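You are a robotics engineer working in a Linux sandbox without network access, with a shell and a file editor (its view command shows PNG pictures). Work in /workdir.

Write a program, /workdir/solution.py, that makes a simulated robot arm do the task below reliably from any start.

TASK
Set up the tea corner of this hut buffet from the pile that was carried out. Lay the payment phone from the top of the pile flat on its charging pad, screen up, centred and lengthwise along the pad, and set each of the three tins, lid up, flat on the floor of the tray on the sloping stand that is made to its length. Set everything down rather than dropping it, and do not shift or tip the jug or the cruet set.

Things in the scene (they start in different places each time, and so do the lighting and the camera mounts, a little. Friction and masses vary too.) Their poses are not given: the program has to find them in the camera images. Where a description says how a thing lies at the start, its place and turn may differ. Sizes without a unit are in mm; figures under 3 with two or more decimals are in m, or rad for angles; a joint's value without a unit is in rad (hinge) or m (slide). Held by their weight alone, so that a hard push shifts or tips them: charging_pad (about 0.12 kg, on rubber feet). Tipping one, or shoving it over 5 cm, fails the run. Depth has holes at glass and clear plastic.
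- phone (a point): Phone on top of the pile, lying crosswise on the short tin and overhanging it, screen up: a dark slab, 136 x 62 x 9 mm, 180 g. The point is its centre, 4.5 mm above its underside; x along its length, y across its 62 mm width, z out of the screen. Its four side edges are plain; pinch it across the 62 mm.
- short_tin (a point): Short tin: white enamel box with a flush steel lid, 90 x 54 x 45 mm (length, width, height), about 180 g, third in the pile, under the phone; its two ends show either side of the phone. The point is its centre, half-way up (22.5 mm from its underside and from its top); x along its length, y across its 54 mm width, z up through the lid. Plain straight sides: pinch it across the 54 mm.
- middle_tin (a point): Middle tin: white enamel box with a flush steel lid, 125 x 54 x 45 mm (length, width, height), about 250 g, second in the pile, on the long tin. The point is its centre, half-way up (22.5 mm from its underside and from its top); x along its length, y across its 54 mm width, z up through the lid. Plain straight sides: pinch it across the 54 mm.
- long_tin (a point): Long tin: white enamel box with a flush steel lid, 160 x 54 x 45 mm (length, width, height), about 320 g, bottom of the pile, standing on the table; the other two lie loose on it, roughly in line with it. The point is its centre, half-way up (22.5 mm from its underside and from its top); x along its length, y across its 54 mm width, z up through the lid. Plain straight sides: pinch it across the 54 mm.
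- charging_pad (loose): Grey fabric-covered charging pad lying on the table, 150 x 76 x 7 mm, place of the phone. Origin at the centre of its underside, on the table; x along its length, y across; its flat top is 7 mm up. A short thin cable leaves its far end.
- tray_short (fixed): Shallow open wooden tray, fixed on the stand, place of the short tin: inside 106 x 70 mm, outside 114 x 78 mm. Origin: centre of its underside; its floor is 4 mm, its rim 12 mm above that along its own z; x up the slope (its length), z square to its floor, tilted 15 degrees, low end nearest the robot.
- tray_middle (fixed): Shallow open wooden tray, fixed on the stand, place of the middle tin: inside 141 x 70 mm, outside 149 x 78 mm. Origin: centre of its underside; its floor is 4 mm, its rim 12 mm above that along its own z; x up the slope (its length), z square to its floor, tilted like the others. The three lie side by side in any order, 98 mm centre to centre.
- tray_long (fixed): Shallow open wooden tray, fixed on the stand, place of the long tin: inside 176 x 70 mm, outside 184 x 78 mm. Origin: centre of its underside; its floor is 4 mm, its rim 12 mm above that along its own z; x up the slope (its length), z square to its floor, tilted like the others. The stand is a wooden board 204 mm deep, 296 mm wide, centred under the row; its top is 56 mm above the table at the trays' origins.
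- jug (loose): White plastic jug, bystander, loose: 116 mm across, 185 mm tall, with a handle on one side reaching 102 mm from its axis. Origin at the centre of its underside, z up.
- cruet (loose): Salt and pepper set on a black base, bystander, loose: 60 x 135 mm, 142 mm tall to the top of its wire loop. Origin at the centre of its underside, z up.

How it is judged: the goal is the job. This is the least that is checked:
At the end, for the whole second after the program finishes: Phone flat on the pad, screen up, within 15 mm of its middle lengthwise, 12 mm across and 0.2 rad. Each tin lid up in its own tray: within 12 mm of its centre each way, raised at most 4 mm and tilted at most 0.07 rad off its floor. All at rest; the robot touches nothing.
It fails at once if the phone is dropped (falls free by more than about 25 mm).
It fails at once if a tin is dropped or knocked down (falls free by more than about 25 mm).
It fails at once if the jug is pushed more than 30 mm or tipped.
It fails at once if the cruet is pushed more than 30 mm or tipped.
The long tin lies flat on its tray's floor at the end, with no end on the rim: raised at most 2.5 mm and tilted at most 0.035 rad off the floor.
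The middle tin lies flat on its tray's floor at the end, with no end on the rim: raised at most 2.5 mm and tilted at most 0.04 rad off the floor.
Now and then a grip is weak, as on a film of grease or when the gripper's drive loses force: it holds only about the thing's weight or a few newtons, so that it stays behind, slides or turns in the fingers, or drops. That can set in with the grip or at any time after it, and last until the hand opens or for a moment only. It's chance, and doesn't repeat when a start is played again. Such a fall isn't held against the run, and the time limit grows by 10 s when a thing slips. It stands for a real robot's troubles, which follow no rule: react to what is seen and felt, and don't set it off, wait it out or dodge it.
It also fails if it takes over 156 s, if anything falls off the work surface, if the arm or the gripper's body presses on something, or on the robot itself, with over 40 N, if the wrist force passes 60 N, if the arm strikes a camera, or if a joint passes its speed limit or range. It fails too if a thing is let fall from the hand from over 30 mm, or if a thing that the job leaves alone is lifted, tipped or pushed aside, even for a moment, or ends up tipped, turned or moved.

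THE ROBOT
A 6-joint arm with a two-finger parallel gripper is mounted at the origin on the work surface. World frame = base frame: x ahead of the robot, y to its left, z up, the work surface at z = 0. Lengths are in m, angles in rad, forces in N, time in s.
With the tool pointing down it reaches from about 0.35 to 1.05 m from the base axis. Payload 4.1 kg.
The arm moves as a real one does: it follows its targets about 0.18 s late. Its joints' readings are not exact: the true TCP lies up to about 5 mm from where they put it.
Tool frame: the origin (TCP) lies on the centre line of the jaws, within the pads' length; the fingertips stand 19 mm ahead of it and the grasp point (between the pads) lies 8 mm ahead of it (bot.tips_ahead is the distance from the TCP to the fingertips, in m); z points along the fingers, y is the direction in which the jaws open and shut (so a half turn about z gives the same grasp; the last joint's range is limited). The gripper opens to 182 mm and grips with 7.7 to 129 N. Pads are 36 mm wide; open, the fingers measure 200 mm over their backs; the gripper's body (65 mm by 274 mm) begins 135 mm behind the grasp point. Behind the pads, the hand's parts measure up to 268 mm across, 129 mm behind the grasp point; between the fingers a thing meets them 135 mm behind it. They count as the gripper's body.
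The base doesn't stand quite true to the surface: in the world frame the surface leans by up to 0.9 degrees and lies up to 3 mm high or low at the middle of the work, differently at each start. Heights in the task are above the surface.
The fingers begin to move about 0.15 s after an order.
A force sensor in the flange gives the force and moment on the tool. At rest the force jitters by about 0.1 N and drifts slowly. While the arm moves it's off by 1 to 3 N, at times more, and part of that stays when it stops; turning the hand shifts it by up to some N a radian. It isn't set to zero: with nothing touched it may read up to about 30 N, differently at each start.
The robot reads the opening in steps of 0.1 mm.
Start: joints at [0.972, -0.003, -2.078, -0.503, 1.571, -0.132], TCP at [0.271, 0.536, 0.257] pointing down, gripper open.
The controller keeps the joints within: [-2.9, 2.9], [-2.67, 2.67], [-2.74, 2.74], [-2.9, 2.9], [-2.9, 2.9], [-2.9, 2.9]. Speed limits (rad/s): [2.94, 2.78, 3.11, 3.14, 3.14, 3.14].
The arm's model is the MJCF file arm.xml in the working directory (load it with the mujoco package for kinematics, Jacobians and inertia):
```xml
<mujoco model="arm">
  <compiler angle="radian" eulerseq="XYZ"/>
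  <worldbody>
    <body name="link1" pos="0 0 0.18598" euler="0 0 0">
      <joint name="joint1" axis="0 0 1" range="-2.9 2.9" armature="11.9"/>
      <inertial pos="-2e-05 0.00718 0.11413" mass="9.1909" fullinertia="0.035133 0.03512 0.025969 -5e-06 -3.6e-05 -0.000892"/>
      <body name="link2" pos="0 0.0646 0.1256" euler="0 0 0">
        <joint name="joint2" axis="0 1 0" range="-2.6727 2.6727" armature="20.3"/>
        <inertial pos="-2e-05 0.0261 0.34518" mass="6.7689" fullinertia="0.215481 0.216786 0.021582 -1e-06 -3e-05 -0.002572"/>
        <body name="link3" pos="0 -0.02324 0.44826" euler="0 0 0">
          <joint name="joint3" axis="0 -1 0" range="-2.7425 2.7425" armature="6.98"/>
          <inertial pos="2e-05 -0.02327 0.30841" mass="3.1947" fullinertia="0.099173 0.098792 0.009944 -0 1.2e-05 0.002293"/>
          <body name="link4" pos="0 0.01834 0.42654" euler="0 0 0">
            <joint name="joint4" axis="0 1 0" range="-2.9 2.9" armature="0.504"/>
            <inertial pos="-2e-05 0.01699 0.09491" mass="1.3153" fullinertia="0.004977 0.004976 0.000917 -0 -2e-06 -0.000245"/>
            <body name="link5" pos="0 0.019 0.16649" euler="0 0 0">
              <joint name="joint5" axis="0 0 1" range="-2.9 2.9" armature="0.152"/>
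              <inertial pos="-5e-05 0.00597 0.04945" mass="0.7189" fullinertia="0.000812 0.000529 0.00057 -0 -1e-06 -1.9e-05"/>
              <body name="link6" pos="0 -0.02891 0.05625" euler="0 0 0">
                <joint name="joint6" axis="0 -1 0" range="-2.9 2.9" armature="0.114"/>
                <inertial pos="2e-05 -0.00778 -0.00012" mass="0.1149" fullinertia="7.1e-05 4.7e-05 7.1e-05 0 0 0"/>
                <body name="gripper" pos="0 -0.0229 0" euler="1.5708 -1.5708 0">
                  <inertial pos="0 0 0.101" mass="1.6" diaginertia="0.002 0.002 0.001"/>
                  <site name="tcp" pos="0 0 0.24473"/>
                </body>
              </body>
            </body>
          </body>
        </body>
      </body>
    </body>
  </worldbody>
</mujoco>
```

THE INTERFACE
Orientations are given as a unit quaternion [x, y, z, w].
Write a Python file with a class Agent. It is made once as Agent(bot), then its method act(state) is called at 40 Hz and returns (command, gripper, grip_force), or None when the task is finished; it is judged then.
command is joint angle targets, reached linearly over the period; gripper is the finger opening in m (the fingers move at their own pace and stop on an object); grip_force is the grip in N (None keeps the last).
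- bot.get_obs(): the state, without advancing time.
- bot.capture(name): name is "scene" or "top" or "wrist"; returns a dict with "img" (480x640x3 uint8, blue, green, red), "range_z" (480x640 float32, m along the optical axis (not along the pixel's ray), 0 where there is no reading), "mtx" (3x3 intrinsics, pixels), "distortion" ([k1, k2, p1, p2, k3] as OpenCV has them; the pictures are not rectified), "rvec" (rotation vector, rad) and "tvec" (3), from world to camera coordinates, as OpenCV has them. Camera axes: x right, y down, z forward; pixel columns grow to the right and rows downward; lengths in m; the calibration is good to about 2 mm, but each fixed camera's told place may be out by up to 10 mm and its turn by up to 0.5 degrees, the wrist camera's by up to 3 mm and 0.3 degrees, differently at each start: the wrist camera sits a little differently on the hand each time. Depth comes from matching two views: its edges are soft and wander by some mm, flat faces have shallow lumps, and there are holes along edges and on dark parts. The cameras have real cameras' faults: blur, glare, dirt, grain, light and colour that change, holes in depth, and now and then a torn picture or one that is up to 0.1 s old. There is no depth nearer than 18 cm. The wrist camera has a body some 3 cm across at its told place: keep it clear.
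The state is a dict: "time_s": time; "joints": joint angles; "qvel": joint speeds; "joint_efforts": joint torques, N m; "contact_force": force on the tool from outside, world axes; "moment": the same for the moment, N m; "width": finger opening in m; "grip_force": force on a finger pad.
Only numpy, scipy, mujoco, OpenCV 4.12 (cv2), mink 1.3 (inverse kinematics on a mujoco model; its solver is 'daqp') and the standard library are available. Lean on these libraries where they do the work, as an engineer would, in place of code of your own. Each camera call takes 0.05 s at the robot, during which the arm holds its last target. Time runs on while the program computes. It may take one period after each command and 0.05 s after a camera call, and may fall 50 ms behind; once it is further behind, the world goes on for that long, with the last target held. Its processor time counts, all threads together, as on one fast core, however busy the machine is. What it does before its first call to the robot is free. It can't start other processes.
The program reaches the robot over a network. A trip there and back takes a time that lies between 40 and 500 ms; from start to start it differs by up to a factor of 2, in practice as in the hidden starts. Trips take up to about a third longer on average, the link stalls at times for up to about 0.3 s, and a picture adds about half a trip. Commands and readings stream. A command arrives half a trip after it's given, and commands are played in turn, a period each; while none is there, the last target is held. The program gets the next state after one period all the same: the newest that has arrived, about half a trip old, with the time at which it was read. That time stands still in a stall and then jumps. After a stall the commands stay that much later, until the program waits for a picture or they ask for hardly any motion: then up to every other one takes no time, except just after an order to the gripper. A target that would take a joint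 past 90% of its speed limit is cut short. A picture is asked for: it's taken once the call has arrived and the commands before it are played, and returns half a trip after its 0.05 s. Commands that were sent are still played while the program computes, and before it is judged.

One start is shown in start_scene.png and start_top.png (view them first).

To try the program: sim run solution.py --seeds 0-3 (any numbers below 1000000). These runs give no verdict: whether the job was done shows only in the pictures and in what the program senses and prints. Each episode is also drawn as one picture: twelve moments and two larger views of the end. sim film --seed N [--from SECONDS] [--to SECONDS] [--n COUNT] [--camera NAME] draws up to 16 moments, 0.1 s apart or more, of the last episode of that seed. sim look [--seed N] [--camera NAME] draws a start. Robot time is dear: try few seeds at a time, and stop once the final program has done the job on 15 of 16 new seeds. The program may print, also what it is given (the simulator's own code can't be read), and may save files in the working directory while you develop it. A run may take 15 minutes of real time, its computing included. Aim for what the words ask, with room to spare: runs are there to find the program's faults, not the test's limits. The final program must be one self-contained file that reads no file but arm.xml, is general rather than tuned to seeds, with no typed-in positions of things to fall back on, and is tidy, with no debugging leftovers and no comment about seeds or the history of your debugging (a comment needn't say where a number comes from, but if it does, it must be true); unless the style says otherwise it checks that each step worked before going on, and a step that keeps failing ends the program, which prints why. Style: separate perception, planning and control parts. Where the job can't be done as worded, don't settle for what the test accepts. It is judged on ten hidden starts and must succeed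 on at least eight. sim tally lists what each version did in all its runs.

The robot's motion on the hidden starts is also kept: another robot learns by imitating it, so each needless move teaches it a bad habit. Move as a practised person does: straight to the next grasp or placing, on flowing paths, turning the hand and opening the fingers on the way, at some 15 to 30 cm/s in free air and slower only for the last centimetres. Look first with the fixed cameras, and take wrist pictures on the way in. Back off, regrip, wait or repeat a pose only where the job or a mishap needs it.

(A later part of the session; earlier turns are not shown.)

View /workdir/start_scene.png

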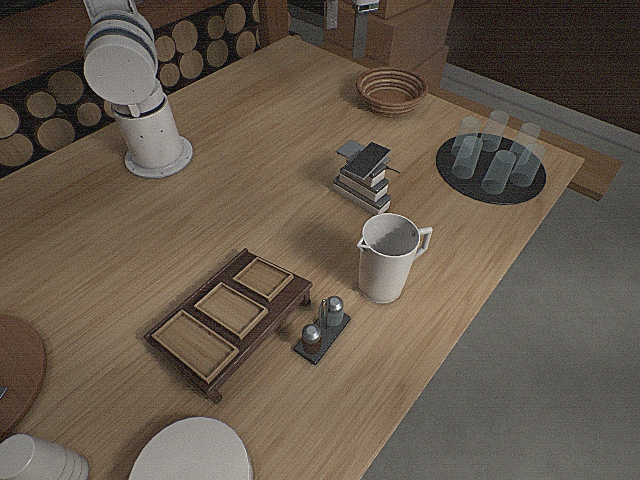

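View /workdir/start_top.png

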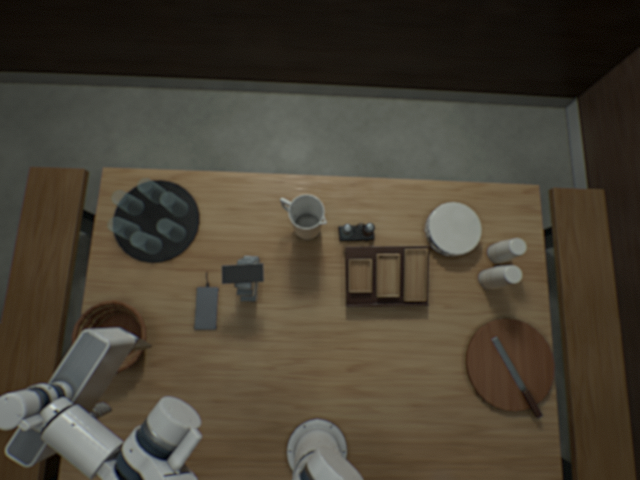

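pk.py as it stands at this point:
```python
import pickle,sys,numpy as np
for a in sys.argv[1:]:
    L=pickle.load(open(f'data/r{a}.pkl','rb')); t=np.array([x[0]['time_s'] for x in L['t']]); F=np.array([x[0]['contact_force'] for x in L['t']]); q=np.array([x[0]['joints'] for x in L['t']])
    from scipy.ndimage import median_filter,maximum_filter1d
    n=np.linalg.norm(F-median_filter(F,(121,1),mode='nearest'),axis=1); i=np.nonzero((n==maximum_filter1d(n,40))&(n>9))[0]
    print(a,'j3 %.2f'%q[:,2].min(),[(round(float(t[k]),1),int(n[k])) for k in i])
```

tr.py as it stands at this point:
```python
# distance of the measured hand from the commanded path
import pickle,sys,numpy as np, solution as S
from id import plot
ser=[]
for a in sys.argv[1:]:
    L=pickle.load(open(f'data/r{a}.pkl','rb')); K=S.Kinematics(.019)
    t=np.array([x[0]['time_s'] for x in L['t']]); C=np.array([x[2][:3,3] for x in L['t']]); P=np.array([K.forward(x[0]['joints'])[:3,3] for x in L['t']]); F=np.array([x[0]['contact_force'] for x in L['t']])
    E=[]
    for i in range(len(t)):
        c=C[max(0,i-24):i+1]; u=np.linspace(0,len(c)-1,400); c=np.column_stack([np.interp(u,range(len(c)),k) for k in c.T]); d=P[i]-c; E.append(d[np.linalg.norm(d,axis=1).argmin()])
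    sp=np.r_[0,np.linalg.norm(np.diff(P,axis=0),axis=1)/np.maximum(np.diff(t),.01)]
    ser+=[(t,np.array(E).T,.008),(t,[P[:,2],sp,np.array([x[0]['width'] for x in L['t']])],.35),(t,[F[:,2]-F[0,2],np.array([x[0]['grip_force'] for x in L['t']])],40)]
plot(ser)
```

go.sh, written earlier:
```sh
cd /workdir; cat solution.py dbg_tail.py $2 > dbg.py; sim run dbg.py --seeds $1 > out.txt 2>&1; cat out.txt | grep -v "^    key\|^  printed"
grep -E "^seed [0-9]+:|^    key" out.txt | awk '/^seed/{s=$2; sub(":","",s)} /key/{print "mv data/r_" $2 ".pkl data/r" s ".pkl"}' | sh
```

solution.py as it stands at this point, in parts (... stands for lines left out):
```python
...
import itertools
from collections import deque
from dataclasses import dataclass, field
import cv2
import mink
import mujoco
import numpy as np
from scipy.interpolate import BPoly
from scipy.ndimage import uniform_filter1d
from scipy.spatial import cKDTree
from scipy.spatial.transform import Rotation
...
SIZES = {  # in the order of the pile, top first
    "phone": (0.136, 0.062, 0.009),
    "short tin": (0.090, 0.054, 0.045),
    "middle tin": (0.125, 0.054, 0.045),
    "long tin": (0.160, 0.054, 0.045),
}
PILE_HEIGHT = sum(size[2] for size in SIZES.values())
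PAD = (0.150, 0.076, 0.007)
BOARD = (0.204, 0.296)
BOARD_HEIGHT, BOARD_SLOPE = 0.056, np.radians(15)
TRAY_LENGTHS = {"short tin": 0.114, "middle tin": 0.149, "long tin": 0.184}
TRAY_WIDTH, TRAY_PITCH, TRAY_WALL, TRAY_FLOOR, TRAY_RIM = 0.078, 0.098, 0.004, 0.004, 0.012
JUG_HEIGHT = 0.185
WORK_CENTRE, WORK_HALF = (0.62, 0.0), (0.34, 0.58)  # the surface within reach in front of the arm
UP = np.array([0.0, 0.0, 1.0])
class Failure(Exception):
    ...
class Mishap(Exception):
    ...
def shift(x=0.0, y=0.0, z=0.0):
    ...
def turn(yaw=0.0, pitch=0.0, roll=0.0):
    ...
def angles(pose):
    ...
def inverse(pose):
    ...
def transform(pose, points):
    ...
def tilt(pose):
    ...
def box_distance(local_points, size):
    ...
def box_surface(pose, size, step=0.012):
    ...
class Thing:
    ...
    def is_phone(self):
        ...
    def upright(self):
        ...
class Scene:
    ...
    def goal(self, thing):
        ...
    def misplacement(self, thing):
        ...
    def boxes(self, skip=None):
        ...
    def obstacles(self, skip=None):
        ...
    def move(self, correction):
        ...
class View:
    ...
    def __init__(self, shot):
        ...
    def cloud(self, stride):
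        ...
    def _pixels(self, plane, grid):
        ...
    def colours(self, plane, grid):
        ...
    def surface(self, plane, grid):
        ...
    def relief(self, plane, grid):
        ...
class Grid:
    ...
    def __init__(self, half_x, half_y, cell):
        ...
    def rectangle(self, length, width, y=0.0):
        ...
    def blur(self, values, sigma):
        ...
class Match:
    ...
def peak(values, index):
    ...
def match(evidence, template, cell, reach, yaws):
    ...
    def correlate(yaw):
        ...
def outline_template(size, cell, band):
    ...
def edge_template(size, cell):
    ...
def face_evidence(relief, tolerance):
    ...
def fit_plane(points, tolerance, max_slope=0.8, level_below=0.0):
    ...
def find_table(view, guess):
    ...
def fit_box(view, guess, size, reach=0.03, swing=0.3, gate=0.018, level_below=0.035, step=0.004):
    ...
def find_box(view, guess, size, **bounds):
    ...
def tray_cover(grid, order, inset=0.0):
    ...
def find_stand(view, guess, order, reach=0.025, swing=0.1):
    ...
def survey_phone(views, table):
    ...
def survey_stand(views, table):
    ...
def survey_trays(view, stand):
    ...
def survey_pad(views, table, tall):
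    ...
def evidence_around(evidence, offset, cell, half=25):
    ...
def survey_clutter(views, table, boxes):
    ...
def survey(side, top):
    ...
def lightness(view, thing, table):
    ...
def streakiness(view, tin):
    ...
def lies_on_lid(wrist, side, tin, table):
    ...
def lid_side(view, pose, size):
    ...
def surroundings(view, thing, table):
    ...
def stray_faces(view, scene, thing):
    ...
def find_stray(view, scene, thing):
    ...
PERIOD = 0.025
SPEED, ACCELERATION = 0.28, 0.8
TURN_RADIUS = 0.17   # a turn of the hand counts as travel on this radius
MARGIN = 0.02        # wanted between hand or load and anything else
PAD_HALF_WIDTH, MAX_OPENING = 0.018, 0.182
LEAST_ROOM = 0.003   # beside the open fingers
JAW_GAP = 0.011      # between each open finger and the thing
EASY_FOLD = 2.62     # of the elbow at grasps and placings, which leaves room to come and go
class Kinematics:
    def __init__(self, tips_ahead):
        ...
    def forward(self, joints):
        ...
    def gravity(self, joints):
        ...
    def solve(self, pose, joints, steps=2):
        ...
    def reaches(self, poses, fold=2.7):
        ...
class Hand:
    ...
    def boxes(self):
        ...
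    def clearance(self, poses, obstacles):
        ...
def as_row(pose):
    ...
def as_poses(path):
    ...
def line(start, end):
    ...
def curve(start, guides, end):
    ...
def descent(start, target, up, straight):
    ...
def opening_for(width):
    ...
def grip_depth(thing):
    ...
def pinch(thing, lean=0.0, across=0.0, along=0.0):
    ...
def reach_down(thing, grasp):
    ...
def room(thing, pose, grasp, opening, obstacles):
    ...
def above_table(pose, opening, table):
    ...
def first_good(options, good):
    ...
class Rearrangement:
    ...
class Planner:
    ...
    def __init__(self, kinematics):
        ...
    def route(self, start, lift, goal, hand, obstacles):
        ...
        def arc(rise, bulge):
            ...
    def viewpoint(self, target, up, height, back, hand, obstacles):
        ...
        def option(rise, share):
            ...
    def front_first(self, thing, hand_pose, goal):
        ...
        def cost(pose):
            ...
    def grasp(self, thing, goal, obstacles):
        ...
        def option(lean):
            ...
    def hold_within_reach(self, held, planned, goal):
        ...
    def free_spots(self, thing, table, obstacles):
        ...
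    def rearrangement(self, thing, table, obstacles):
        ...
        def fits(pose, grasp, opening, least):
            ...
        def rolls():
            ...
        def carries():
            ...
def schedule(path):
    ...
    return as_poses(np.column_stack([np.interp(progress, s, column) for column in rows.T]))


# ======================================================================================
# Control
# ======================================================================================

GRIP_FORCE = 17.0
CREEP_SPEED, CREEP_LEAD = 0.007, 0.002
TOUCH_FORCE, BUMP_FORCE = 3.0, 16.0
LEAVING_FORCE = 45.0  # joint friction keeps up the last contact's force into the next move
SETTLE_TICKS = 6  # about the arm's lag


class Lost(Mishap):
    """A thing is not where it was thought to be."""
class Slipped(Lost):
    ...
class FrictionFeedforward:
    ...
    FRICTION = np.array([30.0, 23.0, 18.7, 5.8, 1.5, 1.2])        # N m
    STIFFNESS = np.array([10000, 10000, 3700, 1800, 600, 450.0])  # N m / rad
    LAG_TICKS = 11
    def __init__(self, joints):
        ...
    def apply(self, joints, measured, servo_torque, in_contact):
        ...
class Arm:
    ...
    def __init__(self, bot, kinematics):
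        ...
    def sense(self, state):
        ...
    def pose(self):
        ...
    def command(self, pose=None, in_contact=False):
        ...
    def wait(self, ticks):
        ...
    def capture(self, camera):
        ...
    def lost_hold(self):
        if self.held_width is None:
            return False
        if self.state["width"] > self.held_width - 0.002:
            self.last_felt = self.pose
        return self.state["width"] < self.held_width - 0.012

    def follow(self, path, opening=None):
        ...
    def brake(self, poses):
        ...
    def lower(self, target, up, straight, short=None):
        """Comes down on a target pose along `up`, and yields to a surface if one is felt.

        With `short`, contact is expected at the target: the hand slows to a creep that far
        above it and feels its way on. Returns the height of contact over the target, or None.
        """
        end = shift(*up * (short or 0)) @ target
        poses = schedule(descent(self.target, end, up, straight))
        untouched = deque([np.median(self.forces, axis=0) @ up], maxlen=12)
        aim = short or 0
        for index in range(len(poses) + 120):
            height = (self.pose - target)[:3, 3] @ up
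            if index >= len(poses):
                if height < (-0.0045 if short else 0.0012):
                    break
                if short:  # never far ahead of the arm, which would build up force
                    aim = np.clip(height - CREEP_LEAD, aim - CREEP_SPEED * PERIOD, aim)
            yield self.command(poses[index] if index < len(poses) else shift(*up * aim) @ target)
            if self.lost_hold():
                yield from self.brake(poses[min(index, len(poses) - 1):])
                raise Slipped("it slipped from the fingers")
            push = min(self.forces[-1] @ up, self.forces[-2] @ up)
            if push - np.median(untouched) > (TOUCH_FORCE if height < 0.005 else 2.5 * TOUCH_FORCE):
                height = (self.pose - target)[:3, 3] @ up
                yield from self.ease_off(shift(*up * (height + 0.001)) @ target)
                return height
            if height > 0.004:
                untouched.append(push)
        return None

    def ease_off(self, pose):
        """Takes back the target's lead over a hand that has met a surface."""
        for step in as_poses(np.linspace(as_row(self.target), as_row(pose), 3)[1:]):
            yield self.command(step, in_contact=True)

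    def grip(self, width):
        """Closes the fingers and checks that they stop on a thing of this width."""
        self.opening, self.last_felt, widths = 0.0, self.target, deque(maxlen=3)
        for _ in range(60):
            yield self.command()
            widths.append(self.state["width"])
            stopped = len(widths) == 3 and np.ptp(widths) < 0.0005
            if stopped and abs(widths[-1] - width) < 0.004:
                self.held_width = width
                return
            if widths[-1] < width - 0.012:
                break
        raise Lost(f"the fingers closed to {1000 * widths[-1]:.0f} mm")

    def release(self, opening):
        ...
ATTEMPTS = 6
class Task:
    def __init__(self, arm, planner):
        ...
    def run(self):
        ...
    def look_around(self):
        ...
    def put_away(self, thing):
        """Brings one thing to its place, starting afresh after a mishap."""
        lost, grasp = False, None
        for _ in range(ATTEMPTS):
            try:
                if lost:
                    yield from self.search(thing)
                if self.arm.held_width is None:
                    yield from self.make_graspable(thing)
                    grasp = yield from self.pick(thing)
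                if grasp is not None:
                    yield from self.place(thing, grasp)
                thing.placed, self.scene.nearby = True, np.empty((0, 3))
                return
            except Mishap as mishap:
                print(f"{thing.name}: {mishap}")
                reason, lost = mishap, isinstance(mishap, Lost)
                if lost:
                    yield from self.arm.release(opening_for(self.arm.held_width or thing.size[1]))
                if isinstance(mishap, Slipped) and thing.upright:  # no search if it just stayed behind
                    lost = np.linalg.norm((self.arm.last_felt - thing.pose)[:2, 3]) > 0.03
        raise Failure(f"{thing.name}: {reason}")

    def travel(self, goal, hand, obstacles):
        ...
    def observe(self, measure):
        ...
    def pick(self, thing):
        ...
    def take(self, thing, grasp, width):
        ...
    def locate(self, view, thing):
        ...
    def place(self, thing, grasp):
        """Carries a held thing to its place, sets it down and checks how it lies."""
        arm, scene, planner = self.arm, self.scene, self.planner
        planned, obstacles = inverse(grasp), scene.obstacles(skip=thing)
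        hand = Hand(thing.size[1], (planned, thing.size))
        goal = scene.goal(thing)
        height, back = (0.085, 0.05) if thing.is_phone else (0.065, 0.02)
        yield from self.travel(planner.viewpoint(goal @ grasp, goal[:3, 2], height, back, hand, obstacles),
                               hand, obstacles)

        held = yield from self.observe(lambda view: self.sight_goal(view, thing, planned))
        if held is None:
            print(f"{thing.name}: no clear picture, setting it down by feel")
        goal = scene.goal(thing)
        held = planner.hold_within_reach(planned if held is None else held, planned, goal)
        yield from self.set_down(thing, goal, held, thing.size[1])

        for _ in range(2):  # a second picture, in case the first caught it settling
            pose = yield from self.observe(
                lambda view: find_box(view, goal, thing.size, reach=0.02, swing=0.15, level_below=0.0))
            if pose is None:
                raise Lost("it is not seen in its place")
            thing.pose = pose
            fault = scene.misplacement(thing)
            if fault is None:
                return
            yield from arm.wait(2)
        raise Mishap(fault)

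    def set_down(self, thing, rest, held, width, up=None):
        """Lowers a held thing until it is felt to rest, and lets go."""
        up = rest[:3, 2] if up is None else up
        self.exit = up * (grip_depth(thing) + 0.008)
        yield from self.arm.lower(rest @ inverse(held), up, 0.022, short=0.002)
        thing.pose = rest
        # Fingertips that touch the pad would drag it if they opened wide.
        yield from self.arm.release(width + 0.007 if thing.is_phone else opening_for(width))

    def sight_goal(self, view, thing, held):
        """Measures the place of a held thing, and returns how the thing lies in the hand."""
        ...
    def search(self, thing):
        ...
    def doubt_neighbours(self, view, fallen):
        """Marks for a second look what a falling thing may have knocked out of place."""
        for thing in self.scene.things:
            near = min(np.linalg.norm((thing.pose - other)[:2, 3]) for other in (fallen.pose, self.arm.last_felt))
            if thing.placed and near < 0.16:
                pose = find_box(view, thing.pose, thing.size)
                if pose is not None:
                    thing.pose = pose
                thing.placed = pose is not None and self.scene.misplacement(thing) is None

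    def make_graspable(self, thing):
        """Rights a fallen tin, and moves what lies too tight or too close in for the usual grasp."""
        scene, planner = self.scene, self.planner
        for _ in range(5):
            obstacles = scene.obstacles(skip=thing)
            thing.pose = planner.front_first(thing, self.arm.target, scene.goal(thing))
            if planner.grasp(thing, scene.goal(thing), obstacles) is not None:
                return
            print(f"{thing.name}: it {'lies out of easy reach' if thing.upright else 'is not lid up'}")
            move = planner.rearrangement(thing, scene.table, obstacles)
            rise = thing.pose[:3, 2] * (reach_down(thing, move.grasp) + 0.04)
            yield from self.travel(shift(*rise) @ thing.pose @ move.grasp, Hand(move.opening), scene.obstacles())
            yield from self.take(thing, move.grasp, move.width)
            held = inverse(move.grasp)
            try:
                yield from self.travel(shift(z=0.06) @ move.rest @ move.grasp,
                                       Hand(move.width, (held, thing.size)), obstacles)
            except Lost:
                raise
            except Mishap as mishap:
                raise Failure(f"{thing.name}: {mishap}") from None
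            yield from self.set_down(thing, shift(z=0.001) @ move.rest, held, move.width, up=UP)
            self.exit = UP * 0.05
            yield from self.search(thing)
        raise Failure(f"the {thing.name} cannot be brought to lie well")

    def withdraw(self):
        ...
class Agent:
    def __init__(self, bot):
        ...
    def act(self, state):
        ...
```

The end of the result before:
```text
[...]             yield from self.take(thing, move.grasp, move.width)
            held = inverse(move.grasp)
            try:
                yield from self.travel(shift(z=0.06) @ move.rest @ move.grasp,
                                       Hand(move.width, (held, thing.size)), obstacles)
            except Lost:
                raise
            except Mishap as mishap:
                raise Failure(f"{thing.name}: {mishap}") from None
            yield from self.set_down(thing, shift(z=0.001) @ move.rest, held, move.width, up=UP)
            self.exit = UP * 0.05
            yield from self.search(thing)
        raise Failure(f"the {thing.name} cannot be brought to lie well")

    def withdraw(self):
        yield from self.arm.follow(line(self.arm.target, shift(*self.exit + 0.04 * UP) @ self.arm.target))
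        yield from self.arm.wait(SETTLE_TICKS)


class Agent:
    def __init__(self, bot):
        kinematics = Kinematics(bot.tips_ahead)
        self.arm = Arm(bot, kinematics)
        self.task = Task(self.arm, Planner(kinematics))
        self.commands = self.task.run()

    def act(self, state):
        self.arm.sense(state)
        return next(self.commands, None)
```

```bash
cd /workdir; python - <<'E'
s=open('solution.py').read()
def rep(a,b):
    global s
    assert s.count(a)==1,a
    s=s.replace(a,b)
rep("GRIP_FORCE = 17.0\n","GRIP_FORCE = 17.0\nSQUEEZE = 0.005  # the fingers aim only this far inside a thing, so they stay apart if it slips out\n")
rep('''        if self.state["width"] > self.held_width - 0.002:
            self.last_felt = self.pose
        return self.state["width"] < self.held_width - 0.012
''','''        if self.state["width"] < self.held_width - 0.75 * SQUEEZE:
            return True
        self.last_felt = self.pose
        return False
''')
rep("self.opening, self.last_felt, widths = 0.0, self.target","self.opening, self.last_felt, widths = width - SQUEEZE, self.target")
rep("if stopped and abs(widths[-1] - width) < 0.004:","if stopped and abs(widths[-1] - width) < 0.003:")
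rep("            if widths[-1] < width - 0.012:","            if widths[-1] < width - 0.75 * SQUEEZE:")
rep('''                yield from self.brake(poses[min(index, len(poses) - 1):])
''','''                yield from self.ease_off(self.pose, ticks=5)
''')
rep('''    def ease_off(self, pose):
        """Takes back the target's lead over a hand that has met a surface."""
        for step in as_poses(np.linspace(as_row(self.target), as_row(pose), 3)[1:]):''','''    def ease_off(self, pose, ticks=2):
        """Takes back the target's lead over a hand that must go no further."""
        for step in as_poses(np.linspace(as_row(self.target), as_row(pose), ticks + 1)[1:]):''')
rep('''                    yield from self.arm.release(opening_for(self.arm.held_width or thing.size[1]))
''','''                    yield from self.arm.release(opening_for(max(self.arm.state["width"], thing.size[1])))
''')
rep('''    def set_down(self, thing, rest, held, width, up=None):
        """Lowers a held thing until it is felt to rest, and lets go."""
        up = rest[:3, 2] if up is None else up
        self.exit = up * (grip_depth(thing) + 0.008)
        yield from self.arm.lower(rest @ inverse(held), up, 0.022, short=0.002)
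''','''    def set_down(self, thing, rest, held, width, up, doubt):
        """Lowers a held thing until it is felt to rest, at most `doubt` early, and lets go."""
        self.exit = up * (grip_depth(thing) + 0.008)
        height = yield from self.arm.lower(rest @ inverse(held), up, 0.022, short=0.002)
        if height is not None and height > doubt:
            raise Mishap(f"it met something {1000 * height:.0f} mm above its place")
''')
rep("self.set_down(thing, goal, held, thing.size[1])","self.set_down(thing, goal, held, thing.size[1], goal[:3, 2], doubt=0.006)")
rep('''                                       Hand(move.width, (held, thing.size)), obstacles)
''','''                                       Hand(move.width, (held, thing.size)), obstacles)
                yield from self.set_down(thing, shift(z=0.001) @ move.rest, held, move.width, UP, doubt=0.02)
''')
rep("            yield from self.set_down(thing, shift(z=0.001) @ move.rest, held, move.width, up=UP)\n","")
rep('''            rise = thing.pose[:3, 2] * (reach_down(thing, move.grasp) + 0.04)
            yield from self.travel(shift(*rise) @ thing.pose @ move.grasp, Hand(move.opening), scene.obstacles())
''','''            above = thing.pose @ shift(z=reach_down(thing, move.grasp) + 0.04) @ move.grasp
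            yield from self.travel(above, Hand(move.opening), scene.obstacles())
''')
rep('''        for thing in self.scene.things:
            near = min(np.linalg.norm((thing.pose - other)[:2, 3]) for other in (fallen.pose, self.arm.last_felt))
''','''        ends_of_fall = fallen.pose, self.arm.last_felt
        for thing in self.scene.things:
            near = min(np.linalg.norm((thing.pose - end)[:2, 3]) for end in ends_of_fall)
''')
open('solution.py','w').write(s)
E
wc -l solution.py; grep -E "^ *(def|class) " solution.py | sed 's/(.*//' | sort | uniq -d; touch VERB; bash go.sh 20-23 | grep -v "locate\|lean"; rm VERB;  python pk.py 20 21 22 23; python tr.py 20 21
```

View /workdir/m.png

```text
1405 solution.py
        def option
    def __init__
    def boxes
seed 20: ran (41.75 s, 0.16 s of it while the program computed)
  peaks (forces smoothed over 0.04 s; joint_speed as a share of its limit): {'wrist_N': 32.17, 'joint_speed': 0.43}
    4.83 touch -0.7
    7.62 find_box sight_goal 0.15 [-4.     1.3    1.5    0.042  0.     0.   ] (0.32, 0.96)
    7.62 find_box sight_goal 0.136 [-0.4  1.6  1.6 -0.   0.  -0. ] (0.5, 0.97)
    9.23 touch 1.3
    9.67 find_box <lambda> 0.136 [ 0.6    2.5    1.3   -0.004  0.003 -0.   ] (0.46, 0.97)
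    13.5 touch None
    17.48 find_stand sight_goal short tin [-3.5    3.7   -0.5    0.006  0.     0.   ] (0.3, 0.97)
    17.48 find_box sight_goal 0.09 [0.3 1.7 3.1 0.  0.  0. ] (0.49, 0.96)
    19.1 touch 0.5
    19.53 find_box <lambda> 0.09 [-4.5   -0.3    0.3   -0.01   0.002  0.01 ] (0.52, 0.99)
    24.29 touch None
    27.54 find_stand sight_goal short tin [ 1.6   -1.2   -0.4    0.005  0.     0.   ] (0.43, 0.92)
    27.54 find_box sight_goal 0.125 [ 1.3  1.8  3.1  0.   0.  -0. ] (0.43, 0.97)
    29.02 touch 1.9
    29.46 find_box <lambda> 0.125 [-3.2   -0.4    2.3   -0.01   0.006  0.009] (0.46, 0.98)
    33.51 touch None
    37.28 find_stand sight_goal short tin [-1.     0.8    0.1    0.001  0.     0.   ] (0.28, 0.9)
    37.28 find_box sight_goal 0.16 [ 0.1  1.8  1.9 -0.   0.  -0. ] (0.44, 0.98)
    38.79 touch 1.2
    39.23 find_box <lambda> 0.16 [-3.8   -0.6    1.3   -0.003  0.003  0.009] (0.47, 0.98)
    Done: the phone is on its pad and the tins are in their trays.
seed 21: ran (44.75 s, 0.11 s of it while the program computed)
  peaks (forces smoothed over 0.04 s; joint_speed as a share of its limit): {'wrist_N': 23.54, 'joint_speed': 0.48}
    5.52 touch -0.8
    8.86 find_box sight_goal 0.15 [ 1.9   -2.     1.1    0.003  0.    -0.   ] (0.44, 0.95)
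    8.86 find_box sight_goal 0.136 [-3.3  1.6  2.1 -0.   0.   0. ] (0.47, 0.97)
    10.33 touch 1.6
    10.75 find_box <lambda> 0.136 [-1.     0.4    0.9    0.01   0.004 -0.009] (0.51, 0.97)
    14.72 touch None
    18.23 find_stand sight_goal short tin [ 9.3    2.9   -3.2    0.012  0.     0.   ] (0.3, 0.96)
    18.23 find_box sight_goal 0.09 [ 0.4  1.2  1.1  0.   0.  -0. ] (0.48, 0.96)
    19.77 touch 1.1
    20.16 find_box <lambda> 0.09 [-3.6   -0.9    1.3   -0.002  0.006 -0.001] (0.5, 0.96)
    24.29 touch None
    27.45 find_stand sight_goal short tin [ 0.6 -0.2  0.1 -0.   0.   0. ] (0.34, 0.94)
    27.45 find_box sight_goal 0.125 [2.3 0.9 2.8 0.  0.  0. ] (0.46, 0.95)
    29.12 touch 1.3
    29.51 find_box <lambda> 0.125 [-3.4   -0.7    1.2    0.004  0.006 -0.003] (0.48, 0.96)
    33.39 touch None
    long tin: it slipped from the fingers
    37.45 touch None
    40.28 find_stand sight_goal short tin [ 0.6   -0.5    0.     0.001  0.    -0.   ] (0.35, 0.92)
    40.28 find_box sight_goal 0.16 [2.1 0.9 2.3 0.  0.  0. ] (0.44, 0.98)
    41.86 touch 1.1
    42.24 find_box <lambda> 0.16 [-2.7   -0.4    1.2   -0.     0.007 -0.001] (0.46, 0.97)
    Done: the phone is on its pad and the tins are in their trays.
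seed 22: ran (41.9 s, 0.12 s of it while the program computed)
  peaks (forces smoothed over 0.04 s; joint_speed as a share of its limit): {'wrist_N': 27.59, 'joint_speed': 0.27}
    4.02 touch 1.9
    7.42 find_box sight_goal 0.15 [ 0.5    1.9   -0.1    0.024  0.     0.   ] (0.46, 0.98)
    7.42 find_box sight_goal 0.136 [-2.1  1.5 -1.1 -0.   0.  -0. ] (0.51, 0.97)
    9.02 touch 1.7
    9.43 find_box <lambda> 0.136 [ 1.9   -0.6    1.9    0.011  0.001 -0.002] (0.56, 0.97)
    13.08 touch None
    16.49 find_stand sight_goal middle tin [ 5.8   3.1  -2.5   0.02  0.    0.  ] (0.43, 0.96)
    16.49 find_box sight_goal 0.09 [ 1.1  0.9 -0.4 -0.   0.   0. ] (0.51, 0.97)
    18.27 touch 2.7
    18.65 find_box <lambda> 0.09 [-0.7   -0.7    2.3    0.001  0.003  0.004] (0.55, 0.97)
    22.92 touch None
    26.97 find_stand sight_goal middle tin [-1.2    1.    -0.1    0.002  0.    -0.   ] (0.29, 0.92)
    26.97 find_box sight_goal 0.125 [-0.8  1.4 -0.8  0.   0.   0. ] (0.49, 0.98)
    28.47 touch 1.0
    28.85 find_box <lambda> 0.125 [-1.7   -1.2    0.8   -0.007  0.002  0.004] (0.52, 0.97)
    33.68 touch None
    37.42 find_stand sight_goal middle tin [ 0.7   -0.6    0.1    0.001  0.    -0.   ] (0.23, 0.91)
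    37.42 find_box sight_goal 0.16 [ 0.6  1.5 -0.3  0.   0.   0. ] (0.49, 0.98)
    38.87 touch 1.6
    39.25 find_box <lambda> 0.16 [-1.1   -1.3    1.4    0.003  0.001  0.006] (0.51, 0.98)
    Done: the phone is on its pad and the tins are in their trays.
seed 23: ran (60.67 s, 0.28 s of it while the program computed)
  peaks (forces smoothed over 0.04 s; joint_speed as a share of its limit): {'wrist_N': 22.31, 'joint_speed': 0.48}
    6.14 touch -3.2
    9.27 find_box sight_goal 0.15 [-7.7   -3.2    1.3    0.002  0.     0.   ] (0.38, 0.95)
    9.27 find_box sight_goal 0.136 [-2.3  1.4  3.7  0.   0.  -0. ] (0.51, 0.98)
    11.07 touch 1.4
    11.47 find_box <lambda> 0.136 [ 0.4    1.9    1.1   -0.003  0.007 -0.004] (0.56, 0.98)
    15.22 touch None
    short tin: it slipped from the fingers
    19.32 touch None
    22.48 find_stand sight_goal middle tin [-6.1    1.3   -0.8    0.011  0.     0.   ] (0.43, 0.93)
    22.48 find_box sight_goal 0.09 [-0.1  1.3  4.3  0.   0.   0. ] (0.45, 0.98)
    24.05 touch 0.7
    24.43 find_box <lambda> 0.09 [-1.8   -0.5    1.    -0.008  0.013  0.004] (0.5, 0.97)
    28.32 touch None
    31.77 find_stand sight_goal middle tin [-1.2    0.2    0.3    0.001  0.     0.   ] (0.24, 0.93)
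    31.77 find_box sight_goal 0.125 [-0.4  1.5  3.5 -0.   0.  -0. ] (0.47, 0.97)
    33.49 touch -0.2
    33.87 find_box <lambda> 0.125 [-2.4   -0.7   -0.2   -0.002  0.01   0.007] (0.5, 0.97)
    long tin: there is no room for the hand
    long tin: it lies out of easy reach
    37.02 rearrange [ 0.      0.     -0.0045  0.      0.      0.    ] 0.054 0.076 [0.5487 0.1115 0.0257]
    39.35 touch None
    44.39 touch -4.0
    46.94 stray 14 ((0.16, 0.054, 0.045), array([ 0.548 ,  0.1121,  0.0246,  0.2012,  0.0024, -0.0067]), array([0., 0., 1.]), array([-1.  ,  0.11], dtype=float32))
      lid False 0.9134078 6.021645
    49.72 touch None
    long tin: it slipped from the fingers
    53.73 touch None
    56.27 find_stand sight_goal middle tin [ 1.2   -0.5   -0.     0.002  0.     0.   ] (0.34, 0.89)
    56.27 find_box sight_goal 0.16 [2.9 0.9 4.8 0.  0.  0. ] (0.46, 0.99)
    57.7 touch 2.0
    58.08 find_box <lambda> 0.16 [-1.6    0.     1.4   -0.008  0.01   0.005] (0.49, 0.97)
    Done: the phone is on its pad and the tins are in their trays.
seed 20 drawn, picture: /workdir/pics/film_47_20.png
seed 21 drawn, picture: /workdir/pics/film_47_21.png
seed 22 drawn, picture: /workdir/pics/film_47_22.png
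seed 23 drawn, picture: /workdir/pics/film_47_23.png
4 run
20 j3 -2.71 [(5.2, 21), (9.3, 29), (19.1, 23), (29.0, 34), (34.1, 11), (34.1, 11), (38.9, 30)]
21 j3 -2.57 [(5.8, 11), (10.4, 14), (19.8, 15), (29.2, 19), (41.9, 25)]
22 j3 -2.66 [(4.4, 19), (9.1, 30), (18.3, 17), (28.5, 18), (38.9, 19)]
23 j3 -2.60 [(6.5, 12), (11.1, 22), (24.1, 23), (33.6, 19), (44.6, 16), (57.8, 18)]
```

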